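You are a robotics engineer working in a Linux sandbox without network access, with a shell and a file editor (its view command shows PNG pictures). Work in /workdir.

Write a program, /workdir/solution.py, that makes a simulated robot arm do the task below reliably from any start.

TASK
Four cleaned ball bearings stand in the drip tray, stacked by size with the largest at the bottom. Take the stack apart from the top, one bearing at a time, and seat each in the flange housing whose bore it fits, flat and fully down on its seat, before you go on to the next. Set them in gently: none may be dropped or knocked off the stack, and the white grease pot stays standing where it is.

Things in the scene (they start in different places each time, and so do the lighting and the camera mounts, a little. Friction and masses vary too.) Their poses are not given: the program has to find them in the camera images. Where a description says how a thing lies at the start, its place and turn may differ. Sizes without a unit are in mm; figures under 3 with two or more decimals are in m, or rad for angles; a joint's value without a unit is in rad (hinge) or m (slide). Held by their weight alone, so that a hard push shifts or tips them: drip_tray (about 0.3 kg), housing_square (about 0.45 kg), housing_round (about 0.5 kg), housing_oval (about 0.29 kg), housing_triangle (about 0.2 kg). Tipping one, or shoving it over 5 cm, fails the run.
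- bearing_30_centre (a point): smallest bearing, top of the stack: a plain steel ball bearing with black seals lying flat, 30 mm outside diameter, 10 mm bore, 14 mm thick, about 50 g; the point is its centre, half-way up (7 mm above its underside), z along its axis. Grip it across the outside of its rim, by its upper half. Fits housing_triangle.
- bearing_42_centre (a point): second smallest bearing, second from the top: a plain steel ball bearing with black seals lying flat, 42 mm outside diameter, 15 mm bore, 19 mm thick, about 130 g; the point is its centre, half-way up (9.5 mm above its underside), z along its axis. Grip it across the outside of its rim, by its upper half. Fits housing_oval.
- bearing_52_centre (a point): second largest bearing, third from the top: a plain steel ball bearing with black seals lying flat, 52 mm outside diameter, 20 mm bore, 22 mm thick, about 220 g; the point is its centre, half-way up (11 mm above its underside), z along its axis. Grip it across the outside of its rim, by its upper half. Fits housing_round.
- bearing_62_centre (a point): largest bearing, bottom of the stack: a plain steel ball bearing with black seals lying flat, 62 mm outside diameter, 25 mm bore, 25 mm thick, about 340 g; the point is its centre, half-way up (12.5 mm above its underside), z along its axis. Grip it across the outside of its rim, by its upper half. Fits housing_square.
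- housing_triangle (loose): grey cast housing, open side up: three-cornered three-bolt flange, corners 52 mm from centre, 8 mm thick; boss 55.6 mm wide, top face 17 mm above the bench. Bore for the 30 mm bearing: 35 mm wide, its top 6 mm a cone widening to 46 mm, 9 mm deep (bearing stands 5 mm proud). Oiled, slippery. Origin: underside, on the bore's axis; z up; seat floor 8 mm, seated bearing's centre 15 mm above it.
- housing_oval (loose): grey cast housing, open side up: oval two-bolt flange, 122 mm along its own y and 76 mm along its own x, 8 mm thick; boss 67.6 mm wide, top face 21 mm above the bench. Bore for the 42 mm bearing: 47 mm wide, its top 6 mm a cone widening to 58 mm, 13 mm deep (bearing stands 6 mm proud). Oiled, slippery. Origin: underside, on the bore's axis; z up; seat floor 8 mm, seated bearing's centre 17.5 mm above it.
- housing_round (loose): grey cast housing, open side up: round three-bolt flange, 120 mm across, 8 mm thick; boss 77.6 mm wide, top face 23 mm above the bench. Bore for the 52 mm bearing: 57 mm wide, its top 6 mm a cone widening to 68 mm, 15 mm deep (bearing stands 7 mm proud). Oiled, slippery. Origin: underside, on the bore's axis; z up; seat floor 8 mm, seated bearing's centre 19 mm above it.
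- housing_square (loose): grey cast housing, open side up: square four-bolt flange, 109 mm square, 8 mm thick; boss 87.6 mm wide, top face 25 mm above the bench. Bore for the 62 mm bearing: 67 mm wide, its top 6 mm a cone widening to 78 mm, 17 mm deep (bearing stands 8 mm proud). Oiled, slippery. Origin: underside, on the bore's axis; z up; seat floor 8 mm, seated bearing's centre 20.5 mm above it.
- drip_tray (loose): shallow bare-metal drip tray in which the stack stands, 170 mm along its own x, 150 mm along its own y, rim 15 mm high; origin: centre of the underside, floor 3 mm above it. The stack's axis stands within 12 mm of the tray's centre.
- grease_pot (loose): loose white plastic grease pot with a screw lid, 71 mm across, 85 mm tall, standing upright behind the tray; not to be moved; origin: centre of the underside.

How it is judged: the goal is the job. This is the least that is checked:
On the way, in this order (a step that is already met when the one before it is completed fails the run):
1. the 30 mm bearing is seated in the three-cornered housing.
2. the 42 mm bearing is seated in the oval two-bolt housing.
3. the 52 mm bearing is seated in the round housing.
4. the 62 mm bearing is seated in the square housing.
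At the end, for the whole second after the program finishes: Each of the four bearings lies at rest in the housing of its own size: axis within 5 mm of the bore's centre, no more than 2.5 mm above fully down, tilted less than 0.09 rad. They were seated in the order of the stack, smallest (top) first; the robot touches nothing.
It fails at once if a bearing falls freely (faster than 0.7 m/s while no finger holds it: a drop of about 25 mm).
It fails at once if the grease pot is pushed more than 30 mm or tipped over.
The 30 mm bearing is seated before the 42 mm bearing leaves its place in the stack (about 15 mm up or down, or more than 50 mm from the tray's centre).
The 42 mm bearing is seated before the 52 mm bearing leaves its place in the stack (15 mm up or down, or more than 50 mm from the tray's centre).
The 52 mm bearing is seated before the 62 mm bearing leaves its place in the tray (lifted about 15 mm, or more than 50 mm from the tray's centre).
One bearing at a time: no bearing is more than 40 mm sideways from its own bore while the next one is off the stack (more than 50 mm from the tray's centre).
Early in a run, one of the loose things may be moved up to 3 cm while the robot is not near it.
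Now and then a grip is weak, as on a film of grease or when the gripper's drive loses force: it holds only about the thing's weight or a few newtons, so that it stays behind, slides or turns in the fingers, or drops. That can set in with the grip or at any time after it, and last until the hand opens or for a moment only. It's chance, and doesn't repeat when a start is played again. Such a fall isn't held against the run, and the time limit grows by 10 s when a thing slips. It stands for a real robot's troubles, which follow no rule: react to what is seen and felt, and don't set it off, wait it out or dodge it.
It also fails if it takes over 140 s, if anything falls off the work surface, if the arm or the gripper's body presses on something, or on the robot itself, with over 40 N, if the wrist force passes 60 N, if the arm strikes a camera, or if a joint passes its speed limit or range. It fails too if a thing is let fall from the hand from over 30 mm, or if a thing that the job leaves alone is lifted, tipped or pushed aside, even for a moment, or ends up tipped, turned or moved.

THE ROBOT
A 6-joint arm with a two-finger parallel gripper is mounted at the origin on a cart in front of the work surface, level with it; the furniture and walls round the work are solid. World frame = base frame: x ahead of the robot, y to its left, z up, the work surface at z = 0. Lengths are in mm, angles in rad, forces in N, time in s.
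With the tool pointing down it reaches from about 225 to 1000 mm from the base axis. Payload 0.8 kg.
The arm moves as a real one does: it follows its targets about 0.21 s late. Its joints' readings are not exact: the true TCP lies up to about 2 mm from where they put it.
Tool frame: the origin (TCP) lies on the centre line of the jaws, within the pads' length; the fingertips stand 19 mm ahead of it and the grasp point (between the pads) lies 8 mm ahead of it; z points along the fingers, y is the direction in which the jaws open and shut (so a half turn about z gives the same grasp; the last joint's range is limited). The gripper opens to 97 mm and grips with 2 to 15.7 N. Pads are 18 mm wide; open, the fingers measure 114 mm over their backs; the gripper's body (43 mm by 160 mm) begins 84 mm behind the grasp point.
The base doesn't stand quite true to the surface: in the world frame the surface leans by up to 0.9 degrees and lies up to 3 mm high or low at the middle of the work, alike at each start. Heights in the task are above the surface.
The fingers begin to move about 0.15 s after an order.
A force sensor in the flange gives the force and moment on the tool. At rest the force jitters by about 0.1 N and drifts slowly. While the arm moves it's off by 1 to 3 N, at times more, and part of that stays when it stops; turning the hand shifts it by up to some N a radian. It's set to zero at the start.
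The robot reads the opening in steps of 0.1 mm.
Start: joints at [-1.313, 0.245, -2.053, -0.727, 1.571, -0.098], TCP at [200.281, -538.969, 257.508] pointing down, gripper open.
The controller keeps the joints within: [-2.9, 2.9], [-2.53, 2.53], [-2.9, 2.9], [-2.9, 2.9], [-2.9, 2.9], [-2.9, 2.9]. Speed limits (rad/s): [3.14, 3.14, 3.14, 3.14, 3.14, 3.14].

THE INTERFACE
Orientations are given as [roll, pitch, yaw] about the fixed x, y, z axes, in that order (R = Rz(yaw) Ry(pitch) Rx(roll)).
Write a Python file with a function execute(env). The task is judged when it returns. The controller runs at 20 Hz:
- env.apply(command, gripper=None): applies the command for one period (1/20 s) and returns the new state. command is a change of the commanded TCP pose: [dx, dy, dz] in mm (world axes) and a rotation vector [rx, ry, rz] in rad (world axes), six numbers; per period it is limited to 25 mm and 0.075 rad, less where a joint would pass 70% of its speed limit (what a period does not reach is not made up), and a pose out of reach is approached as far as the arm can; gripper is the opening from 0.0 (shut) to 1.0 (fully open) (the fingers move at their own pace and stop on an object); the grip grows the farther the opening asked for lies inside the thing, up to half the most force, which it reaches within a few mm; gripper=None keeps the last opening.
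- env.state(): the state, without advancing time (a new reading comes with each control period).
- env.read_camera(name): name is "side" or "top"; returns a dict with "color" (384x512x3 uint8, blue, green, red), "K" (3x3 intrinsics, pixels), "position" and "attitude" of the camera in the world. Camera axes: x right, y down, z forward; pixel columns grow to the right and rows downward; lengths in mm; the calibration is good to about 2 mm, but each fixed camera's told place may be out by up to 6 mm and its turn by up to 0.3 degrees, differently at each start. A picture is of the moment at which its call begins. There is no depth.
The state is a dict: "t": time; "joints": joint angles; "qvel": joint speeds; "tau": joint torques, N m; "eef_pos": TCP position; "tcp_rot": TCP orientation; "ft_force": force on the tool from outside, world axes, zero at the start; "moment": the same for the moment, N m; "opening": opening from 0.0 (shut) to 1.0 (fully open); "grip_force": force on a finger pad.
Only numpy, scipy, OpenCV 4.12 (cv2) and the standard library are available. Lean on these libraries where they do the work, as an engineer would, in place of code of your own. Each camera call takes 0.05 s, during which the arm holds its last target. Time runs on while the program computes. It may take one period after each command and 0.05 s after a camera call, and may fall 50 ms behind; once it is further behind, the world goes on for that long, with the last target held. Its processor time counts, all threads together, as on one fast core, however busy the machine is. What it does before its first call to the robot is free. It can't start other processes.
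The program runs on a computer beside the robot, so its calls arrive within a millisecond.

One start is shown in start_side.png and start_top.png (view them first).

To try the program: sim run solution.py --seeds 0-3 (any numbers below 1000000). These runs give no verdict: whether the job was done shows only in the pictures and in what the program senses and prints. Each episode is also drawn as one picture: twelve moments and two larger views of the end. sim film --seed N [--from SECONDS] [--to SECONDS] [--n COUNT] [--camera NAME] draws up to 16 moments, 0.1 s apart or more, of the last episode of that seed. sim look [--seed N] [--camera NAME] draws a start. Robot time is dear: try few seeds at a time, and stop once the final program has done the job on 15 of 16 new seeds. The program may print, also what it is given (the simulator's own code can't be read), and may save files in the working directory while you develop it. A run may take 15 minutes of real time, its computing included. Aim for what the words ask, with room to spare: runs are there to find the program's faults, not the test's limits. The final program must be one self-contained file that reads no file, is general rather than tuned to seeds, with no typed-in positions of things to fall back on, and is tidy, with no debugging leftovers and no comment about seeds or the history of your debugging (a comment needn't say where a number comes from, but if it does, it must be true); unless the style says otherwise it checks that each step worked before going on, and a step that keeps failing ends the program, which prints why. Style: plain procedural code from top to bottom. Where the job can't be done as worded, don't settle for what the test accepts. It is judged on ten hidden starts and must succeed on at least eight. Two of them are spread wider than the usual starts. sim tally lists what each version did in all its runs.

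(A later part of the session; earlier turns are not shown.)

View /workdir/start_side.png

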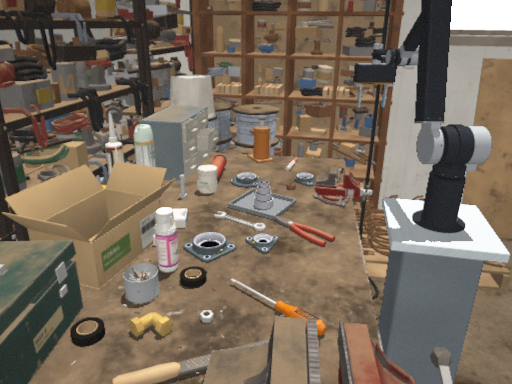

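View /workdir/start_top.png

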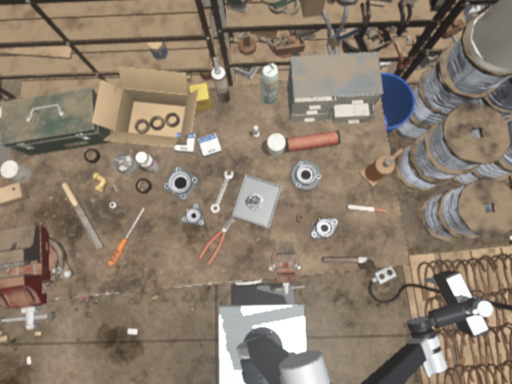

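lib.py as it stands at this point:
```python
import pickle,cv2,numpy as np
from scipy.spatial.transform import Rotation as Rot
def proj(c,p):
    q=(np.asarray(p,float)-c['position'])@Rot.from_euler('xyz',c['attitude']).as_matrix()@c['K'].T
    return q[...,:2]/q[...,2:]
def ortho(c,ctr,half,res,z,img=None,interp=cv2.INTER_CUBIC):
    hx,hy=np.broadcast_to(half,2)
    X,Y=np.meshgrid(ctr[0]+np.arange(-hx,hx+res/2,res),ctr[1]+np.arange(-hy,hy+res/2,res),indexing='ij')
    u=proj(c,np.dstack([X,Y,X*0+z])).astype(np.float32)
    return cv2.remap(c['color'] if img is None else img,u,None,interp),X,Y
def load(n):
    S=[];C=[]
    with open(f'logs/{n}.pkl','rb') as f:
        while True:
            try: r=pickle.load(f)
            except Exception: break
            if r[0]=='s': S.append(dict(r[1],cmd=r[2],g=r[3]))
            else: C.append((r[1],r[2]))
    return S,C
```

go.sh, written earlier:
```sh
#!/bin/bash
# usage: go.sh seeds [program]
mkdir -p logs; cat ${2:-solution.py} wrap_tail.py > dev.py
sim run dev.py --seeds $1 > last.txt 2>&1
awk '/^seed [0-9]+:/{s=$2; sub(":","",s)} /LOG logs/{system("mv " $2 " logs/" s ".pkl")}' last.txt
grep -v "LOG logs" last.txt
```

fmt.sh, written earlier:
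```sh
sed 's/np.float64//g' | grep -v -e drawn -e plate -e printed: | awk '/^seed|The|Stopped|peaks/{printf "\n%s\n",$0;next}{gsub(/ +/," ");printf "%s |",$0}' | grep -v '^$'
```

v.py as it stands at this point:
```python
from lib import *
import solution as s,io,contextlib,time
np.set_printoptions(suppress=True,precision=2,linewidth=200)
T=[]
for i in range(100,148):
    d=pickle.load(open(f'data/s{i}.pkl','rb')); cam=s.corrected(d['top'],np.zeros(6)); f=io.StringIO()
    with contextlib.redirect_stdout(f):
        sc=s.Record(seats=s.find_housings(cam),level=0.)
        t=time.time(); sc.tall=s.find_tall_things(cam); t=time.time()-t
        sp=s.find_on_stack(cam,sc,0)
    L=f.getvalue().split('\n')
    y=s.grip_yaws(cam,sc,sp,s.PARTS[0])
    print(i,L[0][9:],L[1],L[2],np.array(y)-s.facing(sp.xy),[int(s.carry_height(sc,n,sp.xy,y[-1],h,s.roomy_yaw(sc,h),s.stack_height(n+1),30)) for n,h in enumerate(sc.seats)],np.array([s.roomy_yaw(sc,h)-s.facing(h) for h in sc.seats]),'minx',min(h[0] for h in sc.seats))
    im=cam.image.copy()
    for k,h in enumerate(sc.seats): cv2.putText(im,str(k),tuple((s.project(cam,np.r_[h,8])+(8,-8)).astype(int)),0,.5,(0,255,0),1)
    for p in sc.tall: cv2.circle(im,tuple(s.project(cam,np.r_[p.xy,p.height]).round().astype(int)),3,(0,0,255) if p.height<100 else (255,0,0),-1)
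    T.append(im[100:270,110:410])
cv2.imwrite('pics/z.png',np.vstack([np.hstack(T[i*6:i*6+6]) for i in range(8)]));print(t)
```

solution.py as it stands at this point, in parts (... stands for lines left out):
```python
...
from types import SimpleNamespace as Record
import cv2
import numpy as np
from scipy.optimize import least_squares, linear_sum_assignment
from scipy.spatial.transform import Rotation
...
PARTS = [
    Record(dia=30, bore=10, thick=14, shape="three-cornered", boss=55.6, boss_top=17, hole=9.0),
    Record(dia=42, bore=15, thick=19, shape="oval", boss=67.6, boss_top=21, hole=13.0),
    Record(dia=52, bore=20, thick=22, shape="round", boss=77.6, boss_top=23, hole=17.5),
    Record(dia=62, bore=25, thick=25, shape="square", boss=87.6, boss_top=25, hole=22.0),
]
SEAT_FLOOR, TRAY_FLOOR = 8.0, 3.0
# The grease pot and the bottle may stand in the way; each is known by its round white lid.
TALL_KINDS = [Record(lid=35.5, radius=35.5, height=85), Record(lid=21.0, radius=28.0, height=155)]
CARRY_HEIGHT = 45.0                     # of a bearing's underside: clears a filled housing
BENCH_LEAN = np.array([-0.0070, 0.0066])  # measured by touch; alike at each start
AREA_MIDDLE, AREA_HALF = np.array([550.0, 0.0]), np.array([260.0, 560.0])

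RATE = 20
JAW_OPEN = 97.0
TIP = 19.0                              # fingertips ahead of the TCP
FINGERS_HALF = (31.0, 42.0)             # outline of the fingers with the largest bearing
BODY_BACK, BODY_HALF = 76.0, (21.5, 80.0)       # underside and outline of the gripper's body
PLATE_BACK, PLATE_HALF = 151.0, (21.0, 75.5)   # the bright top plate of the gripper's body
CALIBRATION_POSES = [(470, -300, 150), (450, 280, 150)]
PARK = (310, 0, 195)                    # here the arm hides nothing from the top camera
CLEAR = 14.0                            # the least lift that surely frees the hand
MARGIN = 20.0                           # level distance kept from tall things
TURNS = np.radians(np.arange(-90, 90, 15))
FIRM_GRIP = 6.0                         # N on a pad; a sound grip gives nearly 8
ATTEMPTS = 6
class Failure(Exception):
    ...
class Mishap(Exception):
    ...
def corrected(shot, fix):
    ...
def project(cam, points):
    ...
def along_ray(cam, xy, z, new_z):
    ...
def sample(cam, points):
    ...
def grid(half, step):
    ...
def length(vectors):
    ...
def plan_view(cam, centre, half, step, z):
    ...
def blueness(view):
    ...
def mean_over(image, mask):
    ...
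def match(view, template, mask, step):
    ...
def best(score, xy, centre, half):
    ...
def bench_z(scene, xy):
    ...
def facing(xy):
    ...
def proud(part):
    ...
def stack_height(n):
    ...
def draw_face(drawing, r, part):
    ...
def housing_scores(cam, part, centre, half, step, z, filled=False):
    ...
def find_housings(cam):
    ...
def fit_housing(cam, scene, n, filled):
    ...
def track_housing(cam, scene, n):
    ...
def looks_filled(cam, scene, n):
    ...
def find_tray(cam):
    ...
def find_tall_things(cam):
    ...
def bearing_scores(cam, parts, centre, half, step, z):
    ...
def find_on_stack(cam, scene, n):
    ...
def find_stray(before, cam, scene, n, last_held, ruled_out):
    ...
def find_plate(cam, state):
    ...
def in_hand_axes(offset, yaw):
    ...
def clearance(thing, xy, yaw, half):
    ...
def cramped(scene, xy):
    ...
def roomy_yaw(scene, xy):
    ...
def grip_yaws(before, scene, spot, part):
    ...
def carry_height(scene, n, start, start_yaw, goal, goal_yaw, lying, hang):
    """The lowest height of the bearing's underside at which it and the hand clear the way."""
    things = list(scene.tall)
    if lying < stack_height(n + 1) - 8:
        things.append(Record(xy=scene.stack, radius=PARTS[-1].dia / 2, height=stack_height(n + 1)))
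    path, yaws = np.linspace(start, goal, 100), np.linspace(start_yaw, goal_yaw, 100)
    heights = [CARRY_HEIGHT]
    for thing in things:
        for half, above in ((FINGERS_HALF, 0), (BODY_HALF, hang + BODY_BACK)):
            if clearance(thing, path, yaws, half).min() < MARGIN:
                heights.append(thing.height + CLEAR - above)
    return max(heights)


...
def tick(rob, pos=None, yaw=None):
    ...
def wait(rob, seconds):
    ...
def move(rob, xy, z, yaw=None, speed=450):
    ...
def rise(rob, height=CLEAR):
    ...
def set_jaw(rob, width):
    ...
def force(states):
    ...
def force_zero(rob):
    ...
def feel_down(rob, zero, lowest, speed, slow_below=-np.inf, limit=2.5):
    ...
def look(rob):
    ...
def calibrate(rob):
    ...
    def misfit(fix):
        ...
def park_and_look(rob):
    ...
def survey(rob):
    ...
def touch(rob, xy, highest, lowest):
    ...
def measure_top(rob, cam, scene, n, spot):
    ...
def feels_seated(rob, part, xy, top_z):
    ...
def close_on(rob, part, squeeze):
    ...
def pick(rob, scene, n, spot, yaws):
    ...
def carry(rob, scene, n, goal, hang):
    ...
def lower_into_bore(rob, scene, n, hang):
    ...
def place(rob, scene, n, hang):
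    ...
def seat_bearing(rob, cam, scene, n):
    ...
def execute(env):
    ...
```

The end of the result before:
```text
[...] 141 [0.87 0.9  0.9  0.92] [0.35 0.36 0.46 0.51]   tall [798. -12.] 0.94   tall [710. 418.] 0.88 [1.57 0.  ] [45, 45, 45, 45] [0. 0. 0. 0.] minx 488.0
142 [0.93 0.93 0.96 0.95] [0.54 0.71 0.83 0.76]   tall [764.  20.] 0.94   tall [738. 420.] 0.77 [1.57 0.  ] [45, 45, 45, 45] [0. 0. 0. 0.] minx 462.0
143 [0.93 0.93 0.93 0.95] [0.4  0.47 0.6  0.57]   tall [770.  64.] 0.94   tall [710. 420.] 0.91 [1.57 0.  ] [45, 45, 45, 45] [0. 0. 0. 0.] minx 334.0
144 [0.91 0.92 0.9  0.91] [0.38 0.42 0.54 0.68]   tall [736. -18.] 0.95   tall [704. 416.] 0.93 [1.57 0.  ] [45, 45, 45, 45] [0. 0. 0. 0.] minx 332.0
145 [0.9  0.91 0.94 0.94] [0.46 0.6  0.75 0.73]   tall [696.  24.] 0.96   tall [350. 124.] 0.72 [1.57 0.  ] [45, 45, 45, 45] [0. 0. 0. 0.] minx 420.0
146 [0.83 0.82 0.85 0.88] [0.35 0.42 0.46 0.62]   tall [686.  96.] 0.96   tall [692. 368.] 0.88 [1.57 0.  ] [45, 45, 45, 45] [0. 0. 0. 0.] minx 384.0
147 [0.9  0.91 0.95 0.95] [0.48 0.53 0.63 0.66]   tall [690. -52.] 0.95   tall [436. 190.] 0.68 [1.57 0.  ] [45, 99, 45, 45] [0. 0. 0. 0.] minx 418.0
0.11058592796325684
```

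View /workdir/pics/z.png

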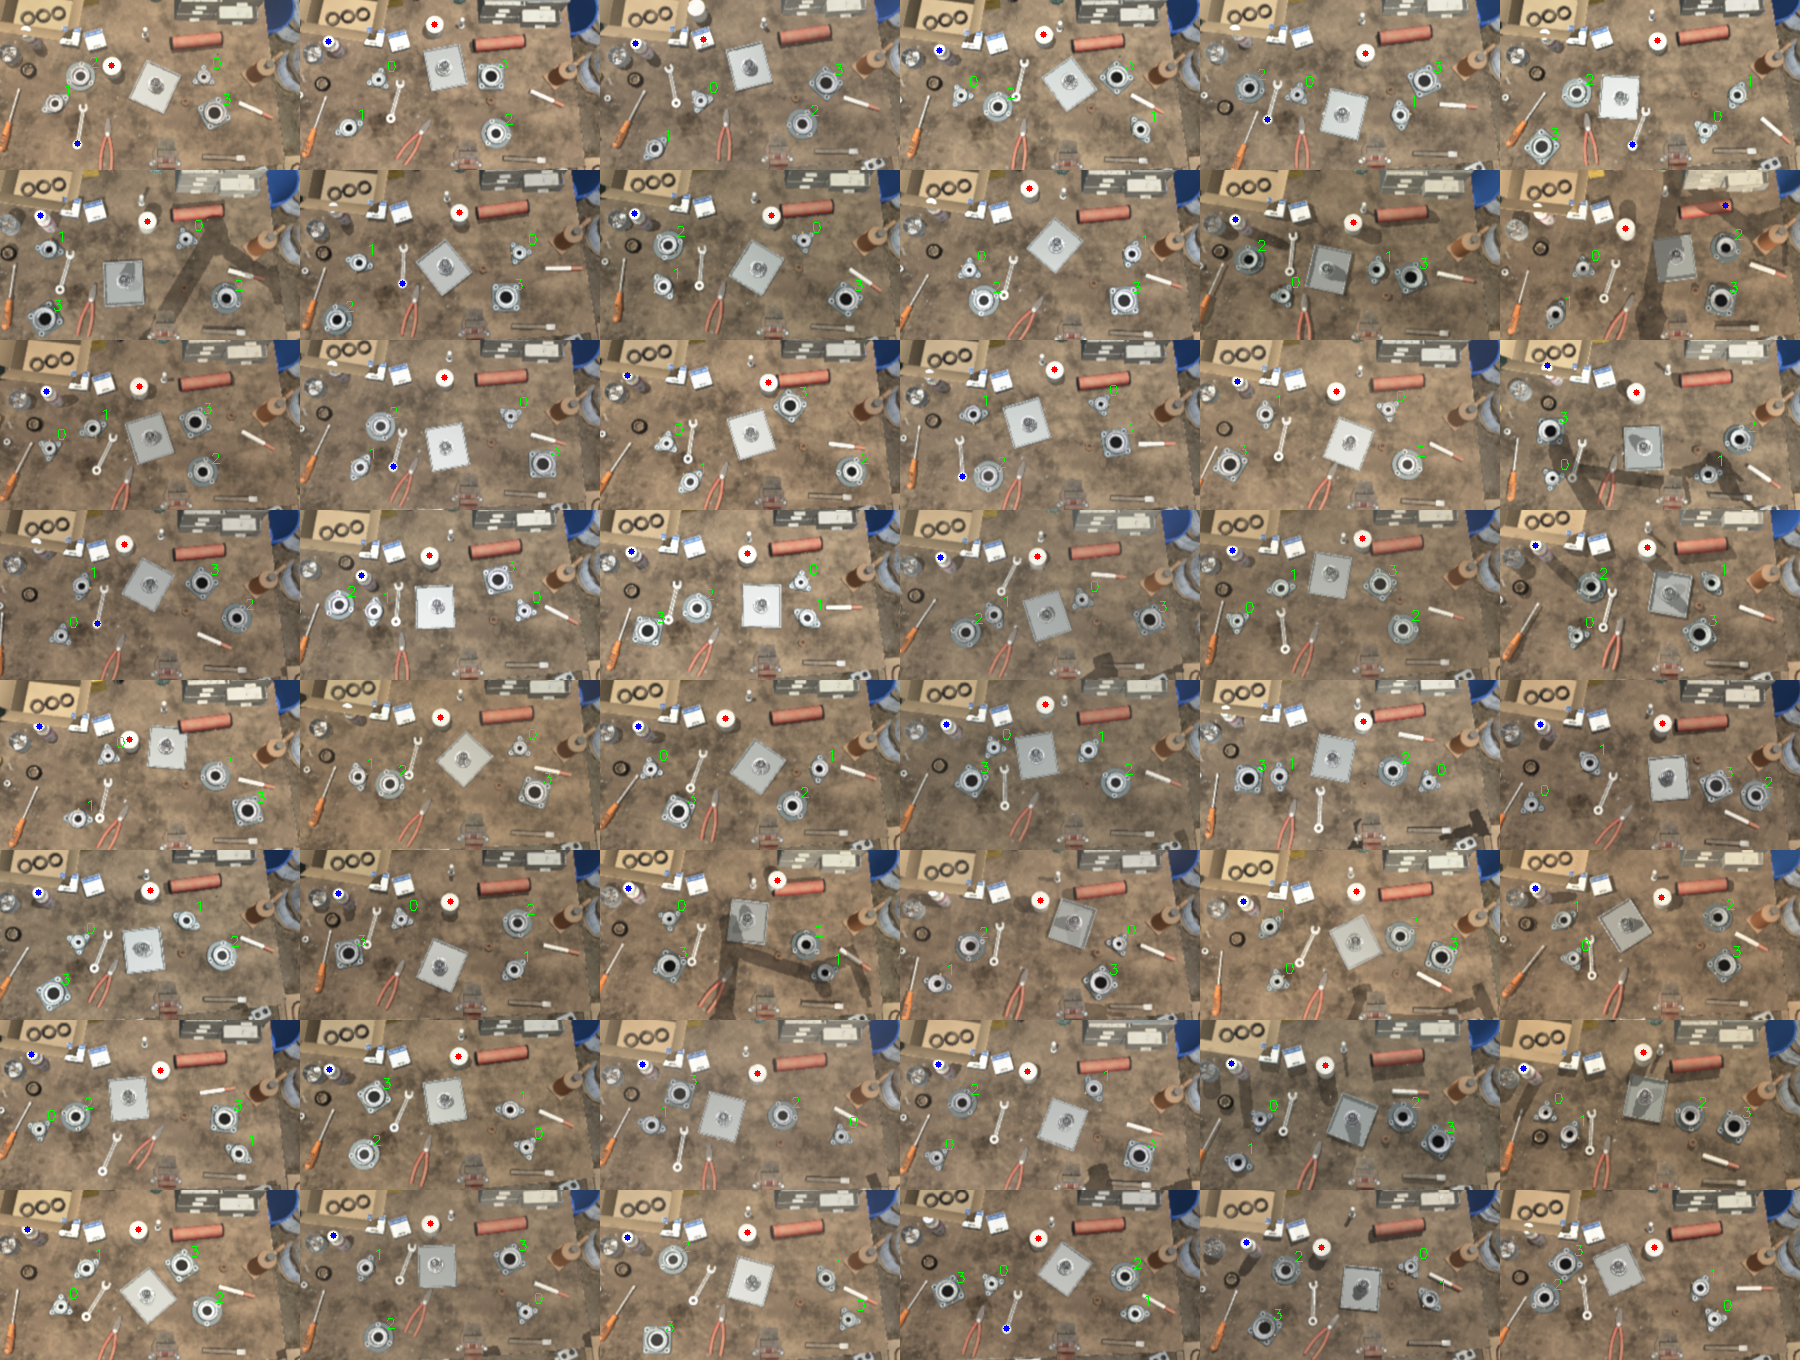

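```bash
cd /workdir; sed -i 's/if score > 0.7:\(\s*\)$/if score > 0.78:/' solution.py; grep -n "0.78" solution.py; cat > v.py <<'E'
from lib import *
import solution as s,io,contextlib,time,sys
T=[];P=[]
for i in (104,131,143):
    d=pickle.load(open(f'data/s{i}.pkl','rb')); cam,side=(s.corrected(d[k],np.zeros(6)) for k in('top','side'))
    X,Z=np.meshgrid(np.arange(200,500,.5),np.arange(150,-50,-.5))
    a=s.sample(side,np.dstack([X,X*0-85,Z])).clip(0,255).astype(np.uint8)
    X,Y=np.meshgrid(np.arange(200,500,.5),np.arange(0,-200,-.5))
    b=s.sample(cam,np.dstack([X,Y,X*0+50])).clip(0,255).astype(np.uint8)
    im=np.vstack([a,b]); 
    for k in range(0,800,100): cv2.line(im,(0,k),(600,k),(0,255,0)); cv2.line(im,(k,0),(k,800),(0,255,0))
    T.append(im)
cv2.imwrite('pics/z.png',np.hstack(T))
for i in [*range(12),*range(100,148)]:
    d=pickle.load(open(f'data/s{i}.pkl','rb')); cam=s.corrected(d['top'],np.zeros(6))
    with contextlib.redirect_stdout(io.StringIO()): H=s.find_housings(cam); t=s.find_tray(cam)
    for h in H:
        p=np.linspace(t,h,100); m=(p[:,1]<-20)&(p[:,1]>-170)
        if m.any(): P.append(p[m,0].min())
print(np.sort(P)[:10])
E
python3 v.py
```

View /workdir/pics/z.png

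```text
219:        if score > 0.78:
[410.34343434 411.75757576 430.88888889 441.09090909 441.87878788
 450.32323232 452.22222222 452.66666667 453.21212121 453.23232323]
```

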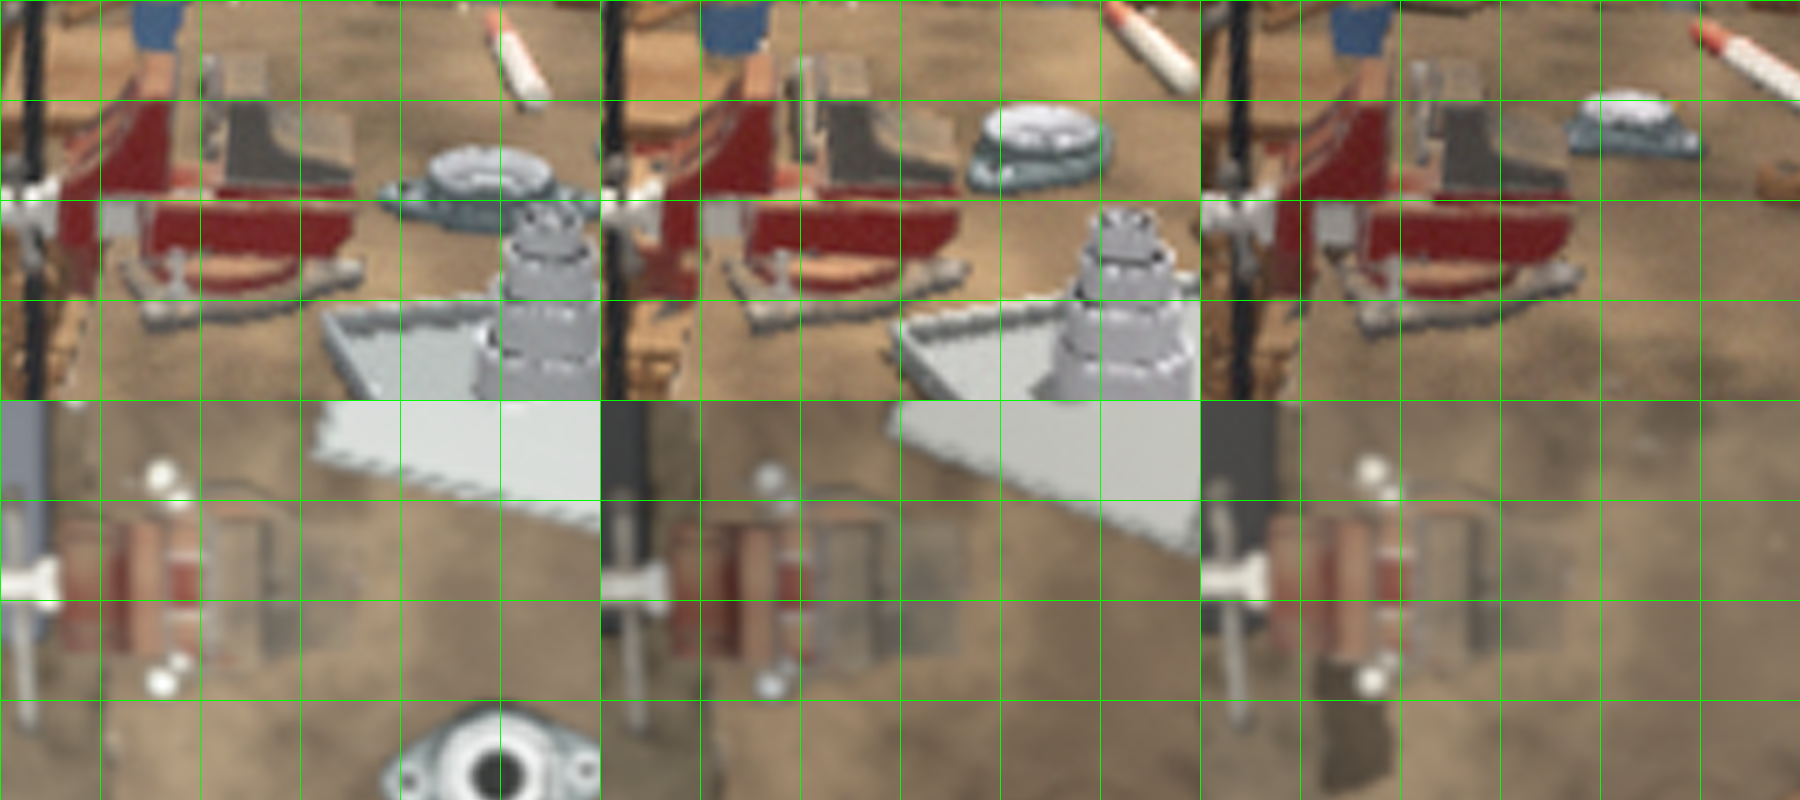

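```bash
cd /workdir; python3 - <<'E'
s=open('solution.py').read()
s=s.replace("CARRY_HEIGHT = 45.0 ",'''# Close to the robot's base, fixtures are clamped to the bench's edge; a bearing passes over them.
NEAR_BASE = Record(xy=np.zeros(2), radius=395.0, height=112)
CARRY_HEIGHT = 45.0 ''').replace("things = list(scene.tall)","things = scene.tall + [NEAR_BASE]")
open('solution.py','w').write(s)
E
for k in 100 119 124 135 131 111; do ./go.sh $k | sh fmt.sh | sed 's/housing False/hF/g; s/housing True/hT/g'; done
```

```text
seed 100: ran (128.22 s, 1.07 s of it while the program computed)
  peaks (forces smoothed over 0.04 s; joint_speed as a share of its limit): {'wrist_N': 7.62, 'joint_speed': 0.42}
 housings [0.91 0.87 0.89 0.93] [0.39 0.51 0.63 0.7 ] | stack [595. -55.] 0.77 | tall [652. 112.] 0.96 | tall [356. 220.] 0.7 | hF [ 628. -252.] 0.91 | top 83.10686292905119 | grip 28.9 7.8 | hF [ 628. -252.] 0.91 | grip 29.0 7.8 | carry 45.0 | contact [ 628. -252.] -0.06 [-0.3 -0.1 4.5] | hT [ 627.5 -251. ] 0.65 | hF [ 624. -252.5] 0.55 |
    The 30 mm bearing is seated in the three-cornered housing (28 s).
 stack [565. -61.] 0.59 | ring [565. -61.] 0.32 | tall [652. 112.] 0.96 | tall [356. 220.] 0.7 | hF [515. 339.] 0.87 |
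    The 42 mm bearing, at 31.8 s: a finger came down on something.
 hT [515. 340.] 0.5 | hF [515. 339.] 0.87 | stray [ 251. -467.] 0.0 | stack [567. -62.] 0.57 | ring [567. -60.5] 0.28 | top 68.95791749925391 |
    The 42 mm bearing, at 42.3 s: a finger came down on something.
 hT [515. 340.] 0.5 | hF [515. 339.] 0.87 | stray [ 251. -466.5] 0.0 | stack [563. -62.] 0.58 | ring [562.5 -63. ] 0.25 | top 68.96095890296648 |
    The 42 mm bearing, at 52.8 s: a finger came down on something.
 hT [515. 340.] 0.5 | hF [515. 339.] 0.87 | stray [566.5 -63. ] 0.96 | top 68.97998874544439 |
    The 42 mm bearing, at 63.2 s: a finger came down on something.
 hT [515. 340.] 0.49 | hF [515. 339.] 0.87 | stray [592.52529779 -54.73416389] 1.03 | top 69.11869815955664 | grip 41.1 7.9 | hF [515. 339.] 0.87 | grip 41.3 7.9 | carry 45.0 | contact [515. 339.] 0.39 [ 0.1 -0.2 4.3] | hT [514.5 339. ] 0.67 | hF [513. 336.] 0.48 |
    The 42 mm bearing is seated in the oval housing (89 s).
 stack [594. -56.] 0.58 | ring [594. -56.] 0.73 | tall [652. 112.] 0.96 | tall [356. 220.] 0.7 | hF [607. 251.5] 0.89 | grip 51.0 7.9 | hF [607. 251.5] 0.89 | grip 51.5 7.8 | carry 99.0 | contact [607. 251.5] 0.2 [0.5 0.1 4.6] | hT [607.5 252. ] 0.68 | hF [617.5 260.5] 0.43 |
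    The 52 mm bearing is seated in the round housing (108 s).
 stack [593. -57.] 0.83 | ring [593.5 -57. ] 0.83 | tall [652. 112.] 0.96 | tall [356. 220.] 0.7 | hF [ 482. -291.] 0.93 | grip 61.4 7.9 | hF [ 482. -291.] 0.93 | grip 61.5 7.9 | carry 45.0 | contact [ 482. -291.] 0.12 [-0. -0.2 4.9] | hT [ 482. -291.] 0.77 | hF [ 485.5 -301. ] 0.36 |
    The 62 mm bearing is seated in the square housing (127 s).
1 run |
seed 119: ran (88.53 s, 0.78 s of it while the program computed)
  peaks (forces smoothed over 0.04 s; joint_speed as a share of its limit): {'wrist_N': 7.9, 'joint_speed': 0.42}
 housings [0.92 0.92 0.92 0.95] [0.5 0.53 0.68 0.73] | stack [551. 19.] 0.8 | tall [736. 42.] 0.95 | tall [648. 286.] 0.94 | hF [ 521. -326.5] 0.93 | top 83.19779970233127 | grip 29.0 7.8 | hF [ 521. -326.5] 0.93 | grip 29.0 7.8 | carry 45.0 | contact [ 521. -326.5] -0.05 [-1. 0.9 5.2] | hT [ 520. -326.] 0.72 | hF [ 521.5 -328. ] 0.63 |
    The 30 mm bearing is seated in the three-cornered housing (29 s).
 stack [550. 19.] 0.64 | ring [550.5 19. ] 0.62 | tall [736. 42.] 0.95 | tall [648. 286.] 0.94 | hF [519. 255.] 0.93 | grip 41.3 7.8 | hF [519. 255.] 0.93 | grip 41.4 7.8 | carry 45.0 | contact [519. 255.] 0.22 [-0.3 -0.9 4.9] | hT [518.5 255.5] 0.71 | hF [517. 253.] 0.52 |
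    The 42 mm bearing is seated in the oval housing (47 s).
 stack [550. 18.] 0.68 | ring [550.5 18.5] 0.75 | tall [736. 42.] 0.95 | tall [648. 286.] 0.94 | hF [566.5 409. ] 0.92 | grip 51.5 7.9 | hF [566.5 409. ] 0.92 | grip 51.0 7.8 | carry 169.0 | contact [566.5 409. ] 0.19 [ 0.1 -0.5 4.6] | hT [566.5 410. ] 0.66 | hF [576. 419.5] 0.35 |
    The 52 mm bearing is seated in the round housing (68 s).
 stack [551. 20.] 0.83 | ring [551. 19.5] 0.84 | tall [736. 42.] 0.95 | tall [648. 286.] 0.94 | hF [ 650.5 -229. ] 0.95 | grip 61.6 7.8 | hF [ 650.5 -229. ] 0.95 | grip 61.5 7.9 | carry 45.0 | contact [ 650.5 -229. ] -0.23 [-0.1 -0.1 4.6] | hT [ 651.5 -229.5] 0.76 | hF [ 662.5 -231.5] 0.39 |
    The 62 mm bearing is seated in the square housing (87 s).
1 run |
seed 124: ran (87.13 s, 0.83 s of it while the program computed)
  peaks (forces smoothed over 0.04 s; joint_speed as a share of its limit): {'wrist_N': 6.36, 'joint_speed': 0.42}
 housings [0.91 0.93 0.94 0.95] [0.47 0.6 0.74 0.72] | stack [685. -65.] 0.8 | tall [696. 78.] 0.96 | tall [736. 406.] 0.78 | hF [671. 165.] 0.93 | top 82.93866758339203 | grip 29.0 7.9 | hF [671. 165.] 0.93 | grip 29.0 7.8 | carry 99.0 | contact [671. 165.] -0.21 [-0.1 0.2 2.7] | hT [669. 164.5] 0.69 | hF [668.5 165. ] 0.65 |
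    The 30 mm bearing is seated in the three-cornered housing (29 s).
 stack [684. -65.] 0.73 | ring [684. -65.] 0.7 | tall [696. 78.] 0.96 | tall [736. 406.] 0.78 | hF [401.5 286. ] 0.93 | grip 41.3 7.8 | hF [401.5 286. ] 0.93 | grip 41.4 7.8 | carry 99.0 | contact [401.5 286. ] 0.66 [-0.5 -0.8 6.2] | hT [401. 286.] 0.7 | hF [406.5 288. ] 0.49 |
    The 42 mm bearing is seated in the oval housing (48 s).
 stack [685. -65.] 0.74 | ring [685.5 -64.5] 0.77 | tall [696. 78.] 0.96 | tall [736. 406.] 0.78 | hF [ 563. -257.] 0.95 | grip 51.5 7.8 | hF [ 563. -257.] 0.95 | grip 51.6 7.9 | carry 45.0 | contact [ 563. -257.] 0.24 [-1.3 0.6 4.7] | hT [ 563.5 -257.5] 0.77 | hF [ 566. -255.] 0.45 |
    The 52 mm bearing is seated in the round housing (66 s).
 stack [685. -64.] 0.84 | ring [685.5 -64. ] 0.85 | tall [696. 78.] 0.96 | tall [736. 406.] 0.78 | hF [ 424. -375.] 0.95 | grip 61.5 7.9 | hF [ 424. -375.] 0.95 | grip 61.5 7.8 | carry 45.0 | contact [ 424. -375.] 0.32 [-0.6 0.6 3.8] | hT [ 424.5 -375.5] 0.77 | hF [ 431.5 -381.5] 0.37 |
    The 62 mm bearing is seated in the square housing (86 s).
1 run |
seed 135: ran (62.06 s, 0.31 s of it while the program computed)
  peaks (forces smoothed over 0.04 s; joint_speed as a share of its limit): {'wrist_N': 0.88, 'joint_speed': 0.39}
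 housings [0.86 0.82 0.91 0.92] [0.25 0.34 0.45 0.59] | stack [614. 57.] 0.5 | tall [710. -60.] 0.92 | tall [718. 412.] 0.9 | hF [473. 290.] 0.87 | top None |
    The 30 mm bearing, at 12.9 s: the fingertips met nothing where it was seen.
 hT [472. 291.] 0.56 | hF [473. 290.] 0.87 | stack [614. 57.] 0.5 | top None |
    The 30 mm bearing, at 21.8 s: the fingertips met nothing where it was seen.
 hT [472. 291.] 0.56 | hF [473. 290.] 0.87 | stack [614. 57.] 0.5 | top None |
    The 30 mm bearing, at 30.8 s: the fingertips met nothing where it was seen.
 hT [472. 291.] 0.56 | hF [473. 290.] 0.87 | stack [614. 57.] 0.5 | top None |
    The 30 mm bearing, at 39.7 s: the fingertips met nothing where it was seen.
 hT [472. 291.] 0.56 | hF [473. 290.] 0.87 | stack [614. 57.] 0.5 | top None |
    The 30 mm bearing, at 48.7 s: the fingertips met nothing where it was seen.
 hT [472. 291.] 0.56 | hF [473. 290.] 0.87 | stack [614. 57.] 0.5 | top None |
    The 30 mm bearing, at 57.6 s: the fingertips met nothing where it was seen.
 hT [472. 291.] 0.56 | hF [473. 290.] 0.87 | stack [615. 57.] 0.5 |
    Stopped: the 30 mm bearing is not seated after 6 attempts.
1 run |
seed 131: ran (87.03 s, 0.88 s of it while the program computed)
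  peaks (forces smoothed over 0.04 s; joint_speed as a share of its limit): {'wrist_N': 10.22, 'joint_speed': 0.42}
 housings [0.88 0.91 0.89 0.92] [0.35 0.51 0.61 0.65] | stack [451. 34.] 0.78 | tall [690. -4.] 0.96 | tall [696. 408.] 0.95 | hF [612. 204.] 0.88 | top 83.35878348209295 | grip 28.9 7.8 | hF [612. 204.] 0.88 | grip 29.0 7.9 | carry 45.0 | contact [612. 204.] -0.42 [0.2 0.7 3.9] | hT [611. 204.] 0.71 | hF [609.5 203.5] 0.59 |
    The 30 mm bearing is seated in the three-cornered housing (28 s).
 stack [451. 33.] 0.55 | ring [450. 33.] 0.65 | tall [690. -4.] 0.96 | tall [696. 408.] 0.95 | hF [ 438.5 -262. ] 0.91 | grip 41.3 7.9 | hF [ 438.5 -262. ] 0.91 | grip 41.3 7.9 | carry 45.0 | contact [ 438.5 -262. ] -0.19 [-0.3 0.5 4.8] | hT [ 439.5 -261.5] 0.68 | hF [ 437.5 -269. ] 0.47 |
    The 42 mm bearing is seated in the oval housing (46 s).
 stack [450. 33.] 0.6 | ring [449.5 33.5] 0.76 | tall [690. -4.] 0.96 | tall [696. 408.] 0.95 | hF [ 628.5 -278.5] 0.89 | grip 51.4 7.9 | hF [ 628.5 -278.5] 0.89 | grip 51.4 7.8 | carry 45.0 | contact [ 628.5 -278.5] -0.52 [-0.7 0.4 3.9] | hT [ 628.5 -278.5] 0.7 | hF [ 630. -288.5] 0.45 |
    The 52 mm bearing is seated in the round housing (66 s).
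 stack [449. 32.] 0.81 | ring [449. 32.5] 0.81 | tall [690. -4.] 0.96 | tall [696. 408.] 0.95 | hF [492. 398.5] 0.92 | grip 61.6 7.9 | hF [492. 398.5] 0.92 | grip 61.5 7.8 | carry 45.0 | contact [492. 398.5] -0.22 [-0.8 -1. 4.3] | hT [492.5 400. ] 0.74 | hF [499. 411.] 0.41 |
    The 62 mm bearing is seated in the square housing (86 s).
1 run |
seed 111: ran (85.43 s, 0.88 s of it while the program computed)
  peaks (forces smoothed over 0.04 s; joint_speed as a share of its limit): {'wrist_N': 6.91, 'joint_speed': 0.45}
 housings [0.86 0.89 0.9 0.91] [0.38 0.37 0.44 0.43] | stack [589. -97.] 0.57 | tall [690. 90.] 0.8 | tall [804. -60.] 0.65 | hF [550.5 265.5] 0.86 | top 83.11286452081258 | grip 29.0 7.9 | hF [550.5 265.5] 0.86 | grip 29.1 7.8 | carry 45.0 | contact [550.5 265.5] 0.26 [-0.8 -0.3 4.9] | hT [549.5 265.5] 0.71 | hF [549. 268.5] 0.58 |
    The 30 mm bearing is seated in the three-cornered housing (28 s).
 stack [588. -99.] 0.52 | ring [588.5 -98.5] 0.64 | tall [690. 90.] 0.8 | tall [804. -60.] 0.65 | hF [374.5 370.5] 0.89 | grip 41.0 7.9 | hF [374.5 370.5] 0.89 | grip 41.3 7.8 | carry 45.0 | contact [374.5 370.5] 0.65 [-0.7 -0.3 4.9] | hT [373. 370.5] 0.66 | hF [366.5 378. ] 0.41 |
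    The 42 mm bearing is seated in the oval housing (48 s).
 stack [ 587. -100.] 0.63 | ring [ 587.5 -100. ] 0.74 | tall [690. 90.] 0.8 | tall [804. -60.] 0.65 | hF [ 617.5 -297.5] 0.91 | grip 51.5 7.9 | hF [ 617.5 -297.5] 0.91 | grip 51.5 7.9 | carry 45.0 | contact [ 617.5 -297.5] 0.07 [ 0.4 -0.1 3.5] | hT [ 617. -297.5] 0.73 | hF [ 621.5 -296. ] 0.4 |
    The 52 mm bearing is seated in the round housing (66 s).
 stack [ 587. -100.] 0.78 | ring [ 587. -100.5] 0.79 | tall [690. 90.] 0.8 | tall [804. -60.] 0.65 | hF [ 438.5 -274. ] 0.91 | grip 61.6 7.9 | hF [ 438.5 -274. ] 0.91 | grip 61.5 7.8 | carry 45.0 | contact [ 438.5 -274. ] 0.29 [-0.5 0. 4.6] | hT [ 438. -274.5] 0.8 | hF [ 443.5 -274.5] 0.41 |
    The 62 mm bearing is seated in the square housing (84 s).
1 run |
```

```bash
cd /workdir; cat > v.py <<'E'
from lib import *
import solution as s,io,contextlib,time,sys
T=[]
for i in [*range(100,148)]:
    d=pickle.load(open(f'data/s{i}.pkl','rb')); cam=s.corrected(d['top'],np.zeros(6)); sc=s.Record(level=0)
    with contextlib.redirect_stdout(io.StringIO()): t=s.find_tray(cam); sp=s.find_on_stack(cam,sc,0)
    v,xy=s.plan_view(cam,t,90,.9,3); v=v.clip(0,255).astype(np.uint8)
    p=(s.along_ray(cam,sp.xy,83,3)-xy[0,0])/.9
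    cv2.circle(v,(int(round(p[1])),int(round(p[0]))),19,(0,0,255),1); cv2.putText(v,'%d %d'%(i,s.length(sp.xy-t)),(3,14),0,.5,(0,160,0),2)
    T.append(v)
cv2.imwrite('pics/z.png',np.vstack([np.hstack(T[i*8:i*8+8]) for i in range(6)]))
E
python3 v.py
```

View /workdir/pics/z.png

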